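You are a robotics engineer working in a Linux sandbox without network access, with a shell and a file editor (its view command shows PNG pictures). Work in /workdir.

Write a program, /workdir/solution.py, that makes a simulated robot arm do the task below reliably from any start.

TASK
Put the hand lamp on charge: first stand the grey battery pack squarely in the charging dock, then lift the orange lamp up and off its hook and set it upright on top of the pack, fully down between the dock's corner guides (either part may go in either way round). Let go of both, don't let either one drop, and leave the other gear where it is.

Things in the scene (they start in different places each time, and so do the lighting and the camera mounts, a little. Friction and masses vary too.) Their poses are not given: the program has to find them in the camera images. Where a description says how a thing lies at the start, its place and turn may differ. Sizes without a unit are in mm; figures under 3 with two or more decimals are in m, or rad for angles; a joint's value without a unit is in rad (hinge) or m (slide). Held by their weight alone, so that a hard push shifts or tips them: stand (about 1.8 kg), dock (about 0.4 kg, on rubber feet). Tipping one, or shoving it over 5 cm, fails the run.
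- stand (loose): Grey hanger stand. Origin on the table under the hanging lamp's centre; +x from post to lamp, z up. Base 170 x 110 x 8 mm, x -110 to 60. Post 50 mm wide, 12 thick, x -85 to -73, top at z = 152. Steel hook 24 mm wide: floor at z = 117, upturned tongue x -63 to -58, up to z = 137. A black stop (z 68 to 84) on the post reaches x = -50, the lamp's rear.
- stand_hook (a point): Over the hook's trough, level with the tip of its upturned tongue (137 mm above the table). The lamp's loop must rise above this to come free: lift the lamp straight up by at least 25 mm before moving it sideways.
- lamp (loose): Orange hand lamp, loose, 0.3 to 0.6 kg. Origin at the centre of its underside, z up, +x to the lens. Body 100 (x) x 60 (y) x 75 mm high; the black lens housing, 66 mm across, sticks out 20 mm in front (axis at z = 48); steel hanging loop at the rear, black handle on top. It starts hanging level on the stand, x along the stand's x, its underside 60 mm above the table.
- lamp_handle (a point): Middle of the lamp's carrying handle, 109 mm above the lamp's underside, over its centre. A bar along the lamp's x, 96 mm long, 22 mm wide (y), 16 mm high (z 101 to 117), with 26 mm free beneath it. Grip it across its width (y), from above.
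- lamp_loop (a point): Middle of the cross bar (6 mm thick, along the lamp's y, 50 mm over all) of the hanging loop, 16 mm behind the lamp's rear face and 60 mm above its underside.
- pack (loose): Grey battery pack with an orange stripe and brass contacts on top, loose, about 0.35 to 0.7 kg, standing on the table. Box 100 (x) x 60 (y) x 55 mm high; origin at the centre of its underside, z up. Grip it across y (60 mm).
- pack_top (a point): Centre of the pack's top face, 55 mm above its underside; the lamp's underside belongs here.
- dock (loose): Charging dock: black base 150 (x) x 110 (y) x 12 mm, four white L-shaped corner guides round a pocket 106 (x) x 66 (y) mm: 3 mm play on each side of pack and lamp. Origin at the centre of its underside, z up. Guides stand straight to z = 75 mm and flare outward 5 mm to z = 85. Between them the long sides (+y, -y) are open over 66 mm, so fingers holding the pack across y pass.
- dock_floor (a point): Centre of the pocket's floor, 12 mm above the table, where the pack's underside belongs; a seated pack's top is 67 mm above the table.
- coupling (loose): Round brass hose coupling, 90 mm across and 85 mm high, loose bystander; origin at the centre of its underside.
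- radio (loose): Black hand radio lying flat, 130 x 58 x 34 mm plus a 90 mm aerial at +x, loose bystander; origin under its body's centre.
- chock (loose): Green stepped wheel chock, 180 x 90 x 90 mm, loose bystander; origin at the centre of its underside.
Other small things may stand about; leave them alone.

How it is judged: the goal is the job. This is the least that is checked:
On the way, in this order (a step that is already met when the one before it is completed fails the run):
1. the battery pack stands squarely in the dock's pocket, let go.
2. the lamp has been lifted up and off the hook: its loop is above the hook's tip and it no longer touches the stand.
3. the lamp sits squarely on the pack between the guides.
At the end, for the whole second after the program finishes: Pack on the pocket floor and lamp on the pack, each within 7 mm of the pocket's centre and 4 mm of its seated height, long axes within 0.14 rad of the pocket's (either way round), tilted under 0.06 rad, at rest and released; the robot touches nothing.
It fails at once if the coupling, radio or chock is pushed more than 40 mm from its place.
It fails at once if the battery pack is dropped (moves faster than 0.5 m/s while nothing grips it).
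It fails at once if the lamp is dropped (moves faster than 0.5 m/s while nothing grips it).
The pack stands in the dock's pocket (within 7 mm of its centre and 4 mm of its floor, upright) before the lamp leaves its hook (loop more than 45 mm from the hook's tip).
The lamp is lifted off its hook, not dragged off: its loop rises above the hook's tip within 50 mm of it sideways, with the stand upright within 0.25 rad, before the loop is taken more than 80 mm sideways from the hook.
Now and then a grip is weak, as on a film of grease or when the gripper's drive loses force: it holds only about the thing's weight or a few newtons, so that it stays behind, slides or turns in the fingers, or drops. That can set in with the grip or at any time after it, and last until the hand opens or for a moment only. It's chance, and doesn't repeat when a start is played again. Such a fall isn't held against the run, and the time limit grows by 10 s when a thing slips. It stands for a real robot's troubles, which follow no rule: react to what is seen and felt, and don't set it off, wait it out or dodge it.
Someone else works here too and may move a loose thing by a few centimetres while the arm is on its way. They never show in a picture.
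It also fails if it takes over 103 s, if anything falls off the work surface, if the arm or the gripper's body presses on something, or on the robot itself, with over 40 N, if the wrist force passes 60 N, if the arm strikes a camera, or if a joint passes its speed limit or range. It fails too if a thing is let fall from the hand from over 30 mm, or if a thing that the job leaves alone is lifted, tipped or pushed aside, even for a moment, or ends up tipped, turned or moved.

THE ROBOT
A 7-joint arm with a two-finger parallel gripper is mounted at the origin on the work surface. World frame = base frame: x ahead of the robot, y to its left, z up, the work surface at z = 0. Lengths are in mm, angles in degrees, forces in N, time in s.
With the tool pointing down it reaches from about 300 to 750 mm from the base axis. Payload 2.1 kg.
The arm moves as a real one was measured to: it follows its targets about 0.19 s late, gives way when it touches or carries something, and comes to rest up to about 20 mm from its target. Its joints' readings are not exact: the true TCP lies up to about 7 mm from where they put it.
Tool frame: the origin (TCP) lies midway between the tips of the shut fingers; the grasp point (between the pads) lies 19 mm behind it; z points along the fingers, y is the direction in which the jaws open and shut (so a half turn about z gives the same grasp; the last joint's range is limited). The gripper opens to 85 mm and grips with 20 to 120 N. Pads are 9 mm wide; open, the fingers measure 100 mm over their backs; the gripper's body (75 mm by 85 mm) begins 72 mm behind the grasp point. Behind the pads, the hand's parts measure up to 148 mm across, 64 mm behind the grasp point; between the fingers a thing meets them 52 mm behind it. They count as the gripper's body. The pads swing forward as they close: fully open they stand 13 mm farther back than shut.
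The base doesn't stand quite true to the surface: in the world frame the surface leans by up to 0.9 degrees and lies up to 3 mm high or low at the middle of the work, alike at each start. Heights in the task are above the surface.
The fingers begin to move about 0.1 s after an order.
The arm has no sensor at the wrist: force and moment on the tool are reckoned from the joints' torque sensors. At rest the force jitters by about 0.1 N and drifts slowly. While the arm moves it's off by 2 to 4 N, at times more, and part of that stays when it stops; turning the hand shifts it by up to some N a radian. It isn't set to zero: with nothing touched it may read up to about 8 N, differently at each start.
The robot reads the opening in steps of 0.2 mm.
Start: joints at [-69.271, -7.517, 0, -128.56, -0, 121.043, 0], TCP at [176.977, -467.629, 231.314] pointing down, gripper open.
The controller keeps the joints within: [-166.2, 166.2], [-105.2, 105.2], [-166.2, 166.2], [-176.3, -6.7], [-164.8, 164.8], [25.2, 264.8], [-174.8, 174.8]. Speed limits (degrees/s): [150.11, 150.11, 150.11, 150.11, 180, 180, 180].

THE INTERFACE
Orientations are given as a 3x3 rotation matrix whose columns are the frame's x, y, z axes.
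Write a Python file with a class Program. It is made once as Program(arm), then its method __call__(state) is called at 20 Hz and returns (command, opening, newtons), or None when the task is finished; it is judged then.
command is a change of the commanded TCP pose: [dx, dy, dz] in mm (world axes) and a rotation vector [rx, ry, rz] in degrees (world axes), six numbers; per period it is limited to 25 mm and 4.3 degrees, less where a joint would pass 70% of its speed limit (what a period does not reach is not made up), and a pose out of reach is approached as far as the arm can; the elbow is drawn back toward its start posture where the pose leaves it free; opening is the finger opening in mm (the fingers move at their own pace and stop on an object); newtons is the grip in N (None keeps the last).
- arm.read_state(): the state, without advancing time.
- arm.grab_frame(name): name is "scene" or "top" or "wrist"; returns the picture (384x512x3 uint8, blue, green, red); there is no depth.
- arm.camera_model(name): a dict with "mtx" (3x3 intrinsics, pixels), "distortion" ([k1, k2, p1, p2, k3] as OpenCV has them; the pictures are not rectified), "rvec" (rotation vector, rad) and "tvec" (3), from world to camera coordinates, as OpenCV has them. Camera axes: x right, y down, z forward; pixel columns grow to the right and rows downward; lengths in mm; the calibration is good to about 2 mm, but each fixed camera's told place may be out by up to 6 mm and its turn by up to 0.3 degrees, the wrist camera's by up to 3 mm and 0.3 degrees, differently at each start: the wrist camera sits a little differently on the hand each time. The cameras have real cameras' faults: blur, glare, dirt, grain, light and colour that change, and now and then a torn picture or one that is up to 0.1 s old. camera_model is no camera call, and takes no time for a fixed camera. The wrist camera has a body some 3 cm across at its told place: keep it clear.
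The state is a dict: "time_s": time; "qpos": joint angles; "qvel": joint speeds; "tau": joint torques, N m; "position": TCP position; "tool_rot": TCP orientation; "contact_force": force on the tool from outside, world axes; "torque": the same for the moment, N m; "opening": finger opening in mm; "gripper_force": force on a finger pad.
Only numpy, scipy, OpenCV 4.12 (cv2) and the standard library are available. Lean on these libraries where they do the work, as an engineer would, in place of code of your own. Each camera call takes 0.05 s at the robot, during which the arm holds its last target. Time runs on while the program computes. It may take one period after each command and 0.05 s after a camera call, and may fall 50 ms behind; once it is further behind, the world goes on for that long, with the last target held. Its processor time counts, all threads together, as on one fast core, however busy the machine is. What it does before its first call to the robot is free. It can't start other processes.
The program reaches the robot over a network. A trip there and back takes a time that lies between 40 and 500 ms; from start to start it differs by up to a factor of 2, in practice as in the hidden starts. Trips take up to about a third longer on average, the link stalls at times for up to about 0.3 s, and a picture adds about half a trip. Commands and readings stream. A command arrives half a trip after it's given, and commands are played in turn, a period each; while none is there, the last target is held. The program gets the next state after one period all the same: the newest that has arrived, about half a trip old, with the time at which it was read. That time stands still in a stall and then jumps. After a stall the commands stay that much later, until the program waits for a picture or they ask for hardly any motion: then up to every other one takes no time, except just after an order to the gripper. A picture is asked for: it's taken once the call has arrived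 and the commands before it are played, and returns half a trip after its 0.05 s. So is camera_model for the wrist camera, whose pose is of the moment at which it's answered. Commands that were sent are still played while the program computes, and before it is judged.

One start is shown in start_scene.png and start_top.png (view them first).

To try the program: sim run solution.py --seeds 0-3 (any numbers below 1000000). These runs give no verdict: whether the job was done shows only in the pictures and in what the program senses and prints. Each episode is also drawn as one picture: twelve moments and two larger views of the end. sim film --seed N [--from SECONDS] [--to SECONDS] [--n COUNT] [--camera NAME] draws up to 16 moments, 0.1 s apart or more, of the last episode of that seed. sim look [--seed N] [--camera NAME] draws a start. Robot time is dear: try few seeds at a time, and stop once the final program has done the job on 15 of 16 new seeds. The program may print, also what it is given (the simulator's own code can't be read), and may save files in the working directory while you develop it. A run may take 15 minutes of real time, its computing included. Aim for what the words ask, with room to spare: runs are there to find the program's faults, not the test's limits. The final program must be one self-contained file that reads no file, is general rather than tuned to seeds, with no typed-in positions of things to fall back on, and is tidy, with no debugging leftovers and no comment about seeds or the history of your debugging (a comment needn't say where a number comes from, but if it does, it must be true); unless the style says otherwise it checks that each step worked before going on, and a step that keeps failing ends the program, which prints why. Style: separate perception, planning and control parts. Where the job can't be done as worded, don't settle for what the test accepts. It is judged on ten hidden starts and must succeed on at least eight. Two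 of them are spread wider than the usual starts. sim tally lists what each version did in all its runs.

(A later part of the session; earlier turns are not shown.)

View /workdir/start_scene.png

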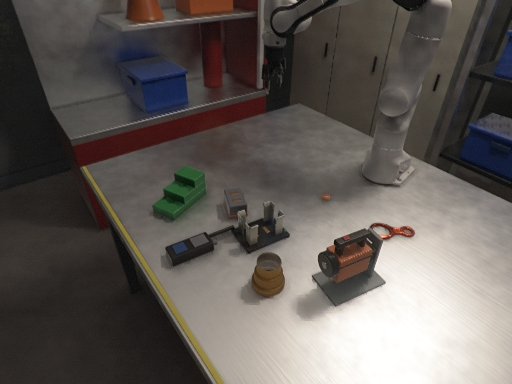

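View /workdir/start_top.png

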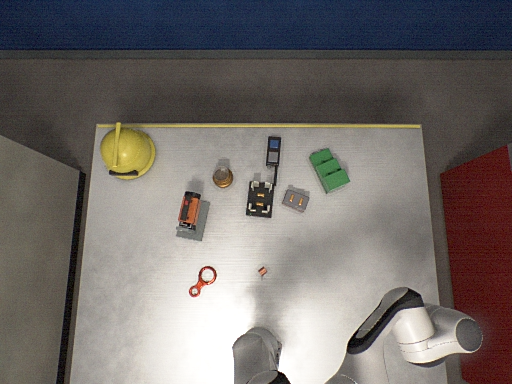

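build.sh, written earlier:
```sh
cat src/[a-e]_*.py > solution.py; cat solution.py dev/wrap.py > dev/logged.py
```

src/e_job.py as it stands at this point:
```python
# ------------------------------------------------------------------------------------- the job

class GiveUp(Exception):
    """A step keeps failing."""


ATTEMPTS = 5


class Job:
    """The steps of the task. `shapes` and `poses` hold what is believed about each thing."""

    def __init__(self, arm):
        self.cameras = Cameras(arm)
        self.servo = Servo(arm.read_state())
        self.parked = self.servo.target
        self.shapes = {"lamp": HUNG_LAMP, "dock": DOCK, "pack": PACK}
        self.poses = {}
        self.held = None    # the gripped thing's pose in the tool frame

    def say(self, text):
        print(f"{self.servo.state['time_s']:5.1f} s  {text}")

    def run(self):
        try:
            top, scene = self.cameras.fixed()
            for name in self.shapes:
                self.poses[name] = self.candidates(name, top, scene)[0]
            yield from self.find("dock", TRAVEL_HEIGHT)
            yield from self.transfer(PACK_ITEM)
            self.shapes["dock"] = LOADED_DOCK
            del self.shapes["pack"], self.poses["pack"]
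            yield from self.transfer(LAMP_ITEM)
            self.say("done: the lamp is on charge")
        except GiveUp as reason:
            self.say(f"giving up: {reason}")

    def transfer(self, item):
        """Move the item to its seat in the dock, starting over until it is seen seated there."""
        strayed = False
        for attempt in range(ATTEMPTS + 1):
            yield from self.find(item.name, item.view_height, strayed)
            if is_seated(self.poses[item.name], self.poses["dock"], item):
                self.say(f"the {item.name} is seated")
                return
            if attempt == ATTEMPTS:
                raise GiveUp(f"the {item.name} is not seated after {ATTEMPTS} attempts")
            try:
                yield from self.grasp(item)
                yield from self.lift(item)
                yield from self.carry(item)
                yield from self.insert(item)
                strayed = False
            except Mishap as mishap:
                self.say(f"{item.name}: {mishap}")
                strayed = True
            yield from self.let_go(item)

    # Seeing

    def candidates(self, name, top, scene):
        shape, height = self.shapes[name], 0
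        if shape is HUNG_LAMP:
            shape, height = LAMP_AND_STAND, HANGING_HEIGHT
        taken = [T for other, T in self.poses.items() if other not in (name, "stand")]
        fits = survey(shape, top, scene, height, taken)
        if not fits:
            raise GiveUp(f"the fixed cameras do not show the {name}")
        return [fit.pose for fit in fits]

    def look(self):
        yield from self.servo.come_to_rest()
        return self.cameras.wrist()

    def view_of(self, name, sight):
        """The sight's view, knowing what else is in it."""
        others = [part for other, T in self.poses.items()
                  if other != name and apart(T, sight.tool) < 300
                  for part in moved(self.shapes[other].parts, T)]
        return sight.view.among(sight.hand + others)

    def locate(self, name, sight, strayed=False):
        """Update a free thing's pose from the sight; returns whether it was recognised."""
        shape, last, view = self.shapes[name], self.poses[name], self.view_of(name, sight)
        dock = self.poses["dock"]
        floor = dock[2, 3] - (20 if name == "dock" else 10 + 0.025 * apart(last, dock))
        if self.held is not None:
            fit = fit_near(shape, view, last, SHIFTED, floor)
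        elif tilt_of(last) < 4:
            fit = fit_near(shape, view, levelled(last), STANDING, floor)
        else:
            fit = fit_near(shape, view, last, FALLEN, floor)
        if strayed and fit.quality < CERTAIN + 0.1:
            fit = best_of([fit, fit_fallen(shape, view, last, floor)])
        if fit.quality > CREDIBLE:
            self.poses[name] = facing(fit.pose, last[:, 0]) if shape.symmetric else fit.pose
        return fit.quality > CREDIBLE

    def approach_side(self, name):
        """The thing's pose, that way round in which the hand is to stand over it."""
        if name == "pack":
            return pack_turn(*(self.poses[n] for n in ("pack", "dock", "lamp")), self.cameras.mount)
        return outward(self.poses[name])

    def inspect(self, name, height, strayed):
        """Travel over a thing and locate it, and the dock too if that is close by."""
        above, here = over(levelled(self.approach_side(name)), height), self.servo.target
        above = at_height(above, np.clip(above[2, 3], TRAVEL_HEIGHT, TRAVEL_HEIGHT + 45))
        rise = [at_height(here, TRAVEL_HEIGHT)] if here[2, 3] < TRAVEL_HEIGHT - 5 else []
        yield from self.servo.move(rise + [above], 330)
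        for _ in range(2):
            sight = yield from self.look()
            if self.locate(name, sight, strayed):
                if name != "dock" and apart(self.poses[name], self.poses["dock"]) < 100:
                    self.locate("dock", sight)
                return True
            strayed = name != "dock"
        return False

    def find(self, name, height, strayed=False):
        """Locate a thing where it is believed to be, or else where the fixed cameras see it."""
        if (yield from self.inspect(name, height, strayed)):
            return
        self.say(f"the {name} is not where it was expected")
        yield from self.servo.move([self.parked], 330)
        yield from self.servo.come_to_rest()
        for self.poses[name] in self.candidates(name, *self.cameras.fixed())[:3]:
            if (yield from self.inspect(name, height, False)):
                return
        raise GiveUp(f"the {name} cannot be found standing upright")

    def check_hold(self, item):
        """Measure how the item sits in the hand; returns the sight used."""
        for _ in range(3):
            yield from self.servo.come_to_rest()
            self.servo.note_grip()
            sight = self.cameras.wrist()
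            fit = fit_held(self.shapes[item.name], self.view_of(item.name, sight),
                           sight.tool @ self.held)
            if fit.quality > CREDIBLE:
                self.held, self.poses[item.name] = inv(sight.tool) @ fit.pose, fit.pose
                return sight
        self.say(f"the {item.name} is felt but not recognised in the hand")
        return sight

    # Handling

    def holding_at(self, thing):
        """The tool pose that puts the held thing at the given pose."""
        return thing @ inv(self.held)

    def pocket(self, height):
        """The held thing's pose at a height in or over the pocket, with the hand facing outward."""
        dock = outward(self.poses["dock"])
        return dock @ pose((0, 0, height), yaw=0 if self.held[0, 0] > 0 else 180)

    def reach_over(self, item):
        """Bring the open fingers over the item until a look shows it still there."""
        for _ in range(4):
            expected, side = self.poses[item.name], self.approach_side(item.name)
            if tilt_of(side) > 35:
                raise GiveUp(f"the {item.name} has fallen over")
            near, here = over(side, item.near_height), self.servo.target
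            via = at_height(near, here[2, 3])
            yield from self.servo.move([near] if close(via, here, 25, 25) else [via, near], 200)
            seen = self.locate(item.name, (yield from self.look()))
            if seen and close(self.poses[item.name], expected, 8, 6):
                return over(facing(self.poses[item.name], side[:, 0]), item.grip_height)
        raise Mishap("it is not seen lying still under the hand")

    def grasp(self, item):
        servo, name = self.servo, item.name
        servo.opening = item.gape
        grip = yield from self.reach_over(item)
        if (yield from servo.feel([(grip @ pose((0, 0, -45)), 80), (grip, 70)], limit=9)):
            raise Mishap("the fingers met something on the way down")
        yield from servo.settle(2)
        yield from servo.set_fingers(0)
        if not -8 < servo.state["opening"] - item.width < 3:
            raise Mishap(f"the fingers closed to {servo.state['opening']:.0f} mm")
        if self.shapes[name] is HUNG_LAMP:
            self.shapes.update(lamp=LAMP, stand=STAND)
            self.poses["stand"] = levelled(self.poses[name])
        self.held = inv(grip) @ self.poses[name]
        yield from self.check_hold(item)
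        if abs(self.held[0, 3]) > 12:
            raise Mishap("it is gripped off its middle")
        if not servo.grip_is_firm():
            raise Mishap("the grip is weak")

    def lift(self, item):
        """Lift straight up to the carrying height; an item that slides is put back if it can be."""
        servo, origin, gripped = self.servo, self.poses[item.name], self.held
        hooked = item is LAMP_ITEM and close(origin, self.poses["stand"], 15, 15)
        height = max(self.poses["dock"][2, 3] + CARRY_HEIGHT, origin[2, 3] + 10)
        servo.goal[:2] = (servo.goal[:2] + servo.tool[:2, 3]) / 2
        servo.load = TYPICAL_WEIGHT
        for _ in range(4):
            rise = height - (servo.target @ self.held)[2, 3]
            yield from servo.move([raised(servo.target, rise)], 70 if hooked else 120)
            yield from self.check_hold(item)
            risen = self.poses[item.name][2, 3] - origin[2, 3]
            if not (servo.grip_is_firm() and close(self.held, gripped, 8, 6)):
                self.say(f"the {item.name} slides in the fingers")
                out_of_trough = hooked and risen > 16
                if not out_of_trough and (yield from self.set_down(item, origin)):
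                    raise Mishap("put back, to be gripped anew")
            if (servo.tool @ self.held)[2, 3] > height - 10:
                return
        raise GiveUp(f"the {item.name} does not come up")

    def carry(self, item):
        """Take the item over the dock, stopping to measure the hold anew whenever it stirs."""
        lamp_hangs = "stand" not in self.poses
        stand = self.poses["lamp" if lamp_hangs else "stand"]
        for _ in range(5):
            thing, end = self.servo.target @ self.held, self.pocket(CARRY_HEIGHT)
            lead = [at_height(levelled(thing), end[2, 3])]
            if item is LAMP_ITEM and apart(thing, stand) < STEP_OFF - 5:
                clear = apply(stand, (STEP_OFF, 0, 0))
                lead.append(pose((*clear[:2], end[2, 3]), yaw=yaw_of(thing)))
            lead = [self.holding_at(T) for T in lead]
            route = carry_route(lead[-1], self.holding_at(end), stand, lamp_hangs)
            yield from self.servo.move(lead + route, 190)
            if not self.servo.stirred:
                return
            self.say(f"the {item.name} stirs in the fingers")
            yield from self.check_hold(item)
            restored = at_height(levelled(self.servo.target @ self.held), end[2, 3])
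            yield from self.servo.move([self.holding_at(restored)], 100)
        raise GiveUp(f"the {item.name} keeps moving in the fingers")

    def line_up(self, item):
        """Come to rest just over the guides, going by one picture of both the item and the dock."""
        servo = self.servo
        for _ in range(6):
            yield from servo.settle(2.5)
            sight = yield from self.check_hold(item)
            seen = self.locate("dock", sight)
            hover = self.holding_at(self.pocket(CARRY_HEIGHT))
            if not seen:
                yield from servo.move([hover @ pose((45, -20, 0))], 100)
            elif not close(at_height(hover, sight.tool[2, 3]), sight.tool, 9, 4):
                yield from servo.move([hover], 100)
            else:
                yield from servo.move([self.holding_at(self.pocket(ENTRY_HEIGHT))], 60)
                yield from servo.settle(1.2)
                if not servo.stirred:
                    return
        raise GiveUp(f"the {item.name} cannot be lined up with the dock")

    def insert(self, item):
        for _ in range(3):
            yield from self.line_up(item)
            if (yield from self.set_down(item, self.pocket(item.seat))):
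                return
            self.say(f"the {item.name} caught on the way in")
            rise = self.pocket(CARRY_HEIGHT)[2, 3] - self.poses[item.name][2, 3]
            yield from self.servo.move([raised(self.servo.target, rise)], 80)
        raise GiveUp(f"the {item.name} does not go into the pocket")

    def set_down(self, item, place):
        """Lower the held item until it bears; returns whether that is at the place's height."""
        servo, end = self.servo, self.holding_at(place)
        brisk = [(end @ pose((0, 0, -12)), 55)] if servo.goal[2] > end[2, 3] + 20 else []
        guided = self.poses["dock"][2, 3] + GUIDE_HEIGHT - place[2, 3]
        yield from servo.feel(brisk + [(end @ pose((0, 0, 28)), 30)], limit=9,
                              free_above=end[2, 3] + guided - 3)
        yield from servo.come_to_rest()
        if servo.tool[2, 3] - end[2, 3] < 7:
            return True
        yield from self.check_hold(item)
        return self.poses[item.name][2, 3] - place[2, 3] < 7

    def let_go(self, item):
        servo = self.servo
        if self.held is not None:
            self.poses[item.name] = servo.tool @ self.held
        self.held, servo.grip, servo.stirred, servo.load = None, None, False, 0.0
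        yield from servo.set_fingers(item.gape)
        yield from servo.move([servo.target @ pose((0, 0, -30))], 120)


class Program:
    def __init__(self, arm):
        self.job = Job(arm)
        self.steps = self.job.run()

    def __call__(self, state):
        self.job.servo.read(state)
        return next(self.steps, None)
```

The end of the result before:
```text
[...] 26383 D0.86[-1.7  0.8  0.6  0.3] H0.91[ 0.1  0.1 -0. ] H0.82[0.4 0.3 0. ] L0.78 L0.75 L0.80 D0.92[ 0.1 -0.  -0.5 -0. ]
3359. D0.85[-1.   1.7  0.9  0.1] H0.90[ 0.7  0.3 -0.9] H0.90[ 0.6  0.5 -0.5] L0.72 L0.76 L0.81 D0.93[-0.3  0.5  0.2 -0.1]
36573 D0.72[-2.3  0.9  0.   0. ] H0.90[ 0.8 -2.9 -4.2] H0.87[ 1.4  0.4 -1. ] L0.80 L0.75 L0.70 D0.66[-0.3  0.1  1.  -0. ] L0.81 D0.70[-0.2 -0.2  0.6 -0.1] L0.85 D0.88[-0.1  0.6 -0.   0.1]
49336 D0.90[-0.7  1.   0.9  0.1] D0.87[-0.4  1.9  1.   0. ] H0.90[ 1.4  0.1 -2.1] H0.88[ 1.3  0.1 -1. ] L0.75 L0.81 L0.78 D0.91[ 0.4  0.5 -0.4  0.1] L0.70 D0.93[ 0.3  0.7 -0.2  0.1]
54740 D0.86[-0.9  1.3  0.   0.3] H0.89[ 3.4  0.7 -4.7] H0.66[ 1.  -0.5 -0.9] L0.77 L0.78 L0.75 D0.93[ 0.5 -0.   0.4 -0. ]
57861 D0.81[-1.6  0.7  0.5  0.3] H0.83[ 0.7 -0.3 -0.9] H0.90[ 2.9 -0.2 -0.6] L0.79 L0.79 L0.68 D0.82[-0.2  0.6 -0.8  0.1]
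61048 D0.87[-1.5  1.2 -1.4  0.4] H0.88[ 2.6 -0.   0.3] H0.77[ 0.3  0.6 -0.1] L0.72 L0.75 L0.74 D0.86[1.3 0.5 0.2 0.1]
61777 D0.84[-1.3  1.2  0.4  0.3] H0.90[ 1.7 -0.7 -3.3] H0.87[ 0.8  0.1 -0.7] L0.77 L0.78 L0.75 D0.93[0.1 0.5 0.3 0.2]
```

```bash
cd /workdir; sed -i 's/hover @ pose((45, -20, 0))/hover @ pose((45, 20, 0))/' src/e_job.py; python3 - <<'E'
s=open('/workdir/src/e_job.py').read()
s=s.replace('''        for _ in range(5):
            thing, end''','''        for _ in range(8):
            thing, end''')
s=s.replace('''        for self.poses[name] in self.candidates(name, *self.cameras.fixed())[:3]:
''','''        for candidate in self.candidates(name, *self.cameras.fixed())[:3]:
            self.poses[name] = candidate
''')
open('/workdir/src/e_job.py','w').write(s)
E
cat > dev/inject.py <<'E'

# ---- dev fault injection. PLAN: list of (kind, item, value)
_L=Program
def _hook(nm):
    f=getattr(Job,nm)
    def g(self,item,*a):
        self.phase=(nm,item.name)
        for p in list(PLAN):
            if p[0]=='dockshift' and nm=='line_up' and p[1]==item.name:
                PLAN.remove(p); self.poses['dock']=nudged(self.poses['dock'],np.r_[p[2],0,0,0,8]); print('INJECT',p)
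                yield from self.servo.move([self.holding_at(self.pocket(CARRY_HEIGHT))],100)
        r=yield from f(self,item,*a)
        for p in list(PLAN):
            if p[0]=='lateshift' and nm=='reach_over' and p[1]==item.name:
                PLAN.remove(p); print('INJECT',p); r=r@pose((*p[2],0)); self.poses[item.name]=pose(r[:3,3]-(0,0,item.grip_height),self.poses[item.name][:3,:3])
            if p[0]=='latedock' and nm=='line_up' and p[1]==item.name:
                PLAN.remove(p); print('INJECT',p); self.poses['dock']=nudged(self.poses['dock'],np.r_[p[2],0,0,0,0]); yield from self.servo.move([self.holding_at(self.pocket(ENTRY_HEIGHT))],100)
        return r
    setattr(Job,nm,g)
for _n in('lift','carry','line_up','reach_over'): _hook(_n)
class Program(_L):
    left=0
    def __call__(s,st):
        r=_L.__call__(s,st); j=s.job; ph=getattr(j,'phase',('',''))
        if r is None: return r
        for p in list(PLAN):
            if j.held is not None and p[1]==ph[1]:
                if (p[0]=='dropat' and ph[0] in('carry','line_up') and apart(j.servo.target,j.poses['dock'])<p[2]) or (p[0]=='droplift' and ph[0] in('lift','carry') and j.servo.goal[2]>p[2]) or (p[0]=='dropoff' and ph[0]=='carry' and apart(j.servo.target,j.poses['stand'])>p[2]):
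                    PLAN.remove(p); s.left=6; s.w=st['opening']+7; print('INJECT',p,st['time_s'])
        if s.left: s.left-=1; r=(r[0],s.w,r[2])
        return r
E
cat > inj.sh <<'E'
sh build.sh; (cat dev/logged.py; echo "PLAN=$2"; cat dev/inject.py) > dev/inj_$1.py; sim run dev/inj_$1.py --seeds $1 > data/inj_$1.txt 2>&1; cut -c1-175 data/inj_$1.txt | sed 's/in tool.*\]//'
E
sh inj.sh 2 "[('dropat','pack',140),('dockshift','pack',(-25,-25)),('dropat','lamp',280)]"
```

```text
seed 2: ran (90.96 s, 2.88 s of it while the program computed)
  peaks (forces smoothed over 0.04 s; joint_speed as a share of its limit): {'wrist_N': 11.59, 'joint_speed': 0.33}; upsets: ['pack was moved 19 mm at 7.3 s']
  printed:
    /workdir/data/run_36794.pkl
      4.2    fit_near DOCK q=0.97 [ 507.1 -191.    -1.1    0.8    0.9  163.2]  0.11s
      6.5    fit_near PACK q=0.85 [589.  -15.5   0.4   0.3   0.1 161.8]  0.09s
      8.4    fit_near PACK q=0.83 [605.9 -23.2  -0.2   0.3   0.8 161.9]  0.09s
      9.9    fit_near PACK q=0.85 [606.  -23.7  -0.3   0.5   1.  161.8]  0.08s
     12.9    fit_held PACK q=0.85 [607.  -20.7   0.3   0.1   1.1 162.2]  0.02s
     15.2    fit_held PACK q=0.84 [607.8 -19.6 120.5  -0.2   0.9 162.4]  0.02s
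    INJECT ('dropat', 'pack', 140) 15.8583
     16.1 s  the pack stirs in the fingers
     16.5 s  pack: it slipped out of the fingers
     20.1    fit_near PACK q=0.17 [ 530.8 -146.6  128.3    0.2   -1.6  164.4]  0.10s
     20.1    fit_fallen PACK q=0.87 [ 547.7 -133.9    8.     7.8   -6.9 -143.3]  0.36s
     20.1    fit_near DOCK q=0.95 [ 510.5 -195.9   -0.8    0.5    0.9  161.2]  0.12s
     23.2    fit_near PACK q=0.85 [ 543.8 -128.9    9.7    6.2   -8.6 -143.3]  0.10s
     26.3    fit_held PACK q=0.86 [ 543.1 -126.2    9.8    5.6   -8.1 -142.7]  0.02s
     28.5    fit_held PACK q=0.86 [ 545.2 -127.   121.4    5.8   -8.1 -143.3]  0.02s
    INJECT ('dockshift', 'pack', (-25, -25))
     32.1    fit_held PACK q=0.83 [ 483.7 -217.6  119.4    0.2    1.   169. ]  0.02s
     32.1    fit_near DOCK q=0.91 [ 507.2 -191.7   -1.2    0.6    0.9  161.2]  0.10s
     34.0    fit_held PACK q=0.90 [ 506.9 -188.5  118.7    0.6    1.3  161.4]  0.02s
     34.0    fit_near DOCK q=0.80 [ 508.4 -193.    -0.6    0.6    1.   161. ]  0.10s
     41.4    fit_near PACK q=0.88 [ 505.5 -195.5   14.1    0.8   -0.7  160.6]  0.09s
     41.4    fit_near DOCK q=0.93 [ 507.9 -194.2   -1.6    0.8    0.9  161.1]  0.13s
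     41.2 s  the pack is seated
     45.6    fit_near HUNG_LAMP q=0.91 [513.7 350.1  54.4   0.2  -1.6 -19.9]  0.07s
     47.3    fit_near HUNG_LAMP q=0.88 [512.4 351.1  56.6   0.3  -1.5 -19.8]  0.07s
     50.0    fit_held LAMP q=0.76 [510.7 351.6  58.1   0.1  -1.3 -19.8]  0.02s
     49.7 s  lamp: the grip is weak
     53.1    fit_near LAMP q=0.92 [512.1 350.6  56.9   0.1  -1.  -19.9]  0.07s
     54.6    fit_near LAMP q=0.89 [512.  351.3  56.9   0.4  -1.3 -19.9]  0.07s
     57.2    fit_held LAMP q=0.75 [511.1 351.7  58.1   0.1  -1.4 -19.7]  0.02s
     57.0 s  lamp: the grip is weak
     60.4    fit_near LAMP q=0.93 [512.8 350.5  56.1   0.2  -1.3 -19.9]  0.07s
     61.9    fit_near LAMP q=0.89 [511.9 351.3  57.    0.3  -1.3 -19.9]  0.07s
     64.6    fit_held LAMP q=0.76 [511.2 351.7  57.9  -0.   -1.4 -19.8]  0.02s
     66.6    fit_held LAMP q=0.82 [513.4 352.  121.7   0.4  -1.7 -20. ]  0.01s
    INJECT ('dropat', 'lamp', 280) 68.525
     68.8 s  the lamp stirs in the fingers
     69.2 s  lamp: it slipped out of the fingers
     72.5    fit_near LAMP q=0.30 [469.4  66.2 128.2   0.    0.  -26.9]  0.11s
     72.5    fit_fallen LAMP q=0.93 [459.8  53.5  -5.9  -0.   -1.6 -26.8]  0.67s
     75.2    fit_near LAMP q=0.90 [459.   58.2  -2.2   0.1  -1.  -26.6]  0.12s
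     77.9    fit_held LAMP q=0.80 [459.   59.2  -1.7  -0.   -1.1 -26.4]  0.04s
     80.1    fit_held LAMP q=0.80 [459.2  60.1 122.8   0.3  -1.5 -26.2]  0.02s
     83.1    fit_held LAMP q=0.79 [ 507.5 -193.3  117.7   -1.    -0.7  -18.9]  0.02s
     83.1    fit_near LOADED_DOCK q=0.81 [ 508.2 -194.3   -1.7    1.1    1.   161.1]  0.11s
     89.4    fit_near LAMP q=0.93 [ 509.2 -194.6   66.7   -0.1   -0.7  -18.5]  0.11s
     89.4    fit_near LOADED_DOCK q=0.94 [ 507.9 -195.1   -2.7    1.4    0.9  161.1]  0.14s
     89.1 s  the lamp is seated
     89.1 s  done: the lamp is on charge
seed 2 drawn, picture: /workdir/pics/film_32_2.png
1 run
```

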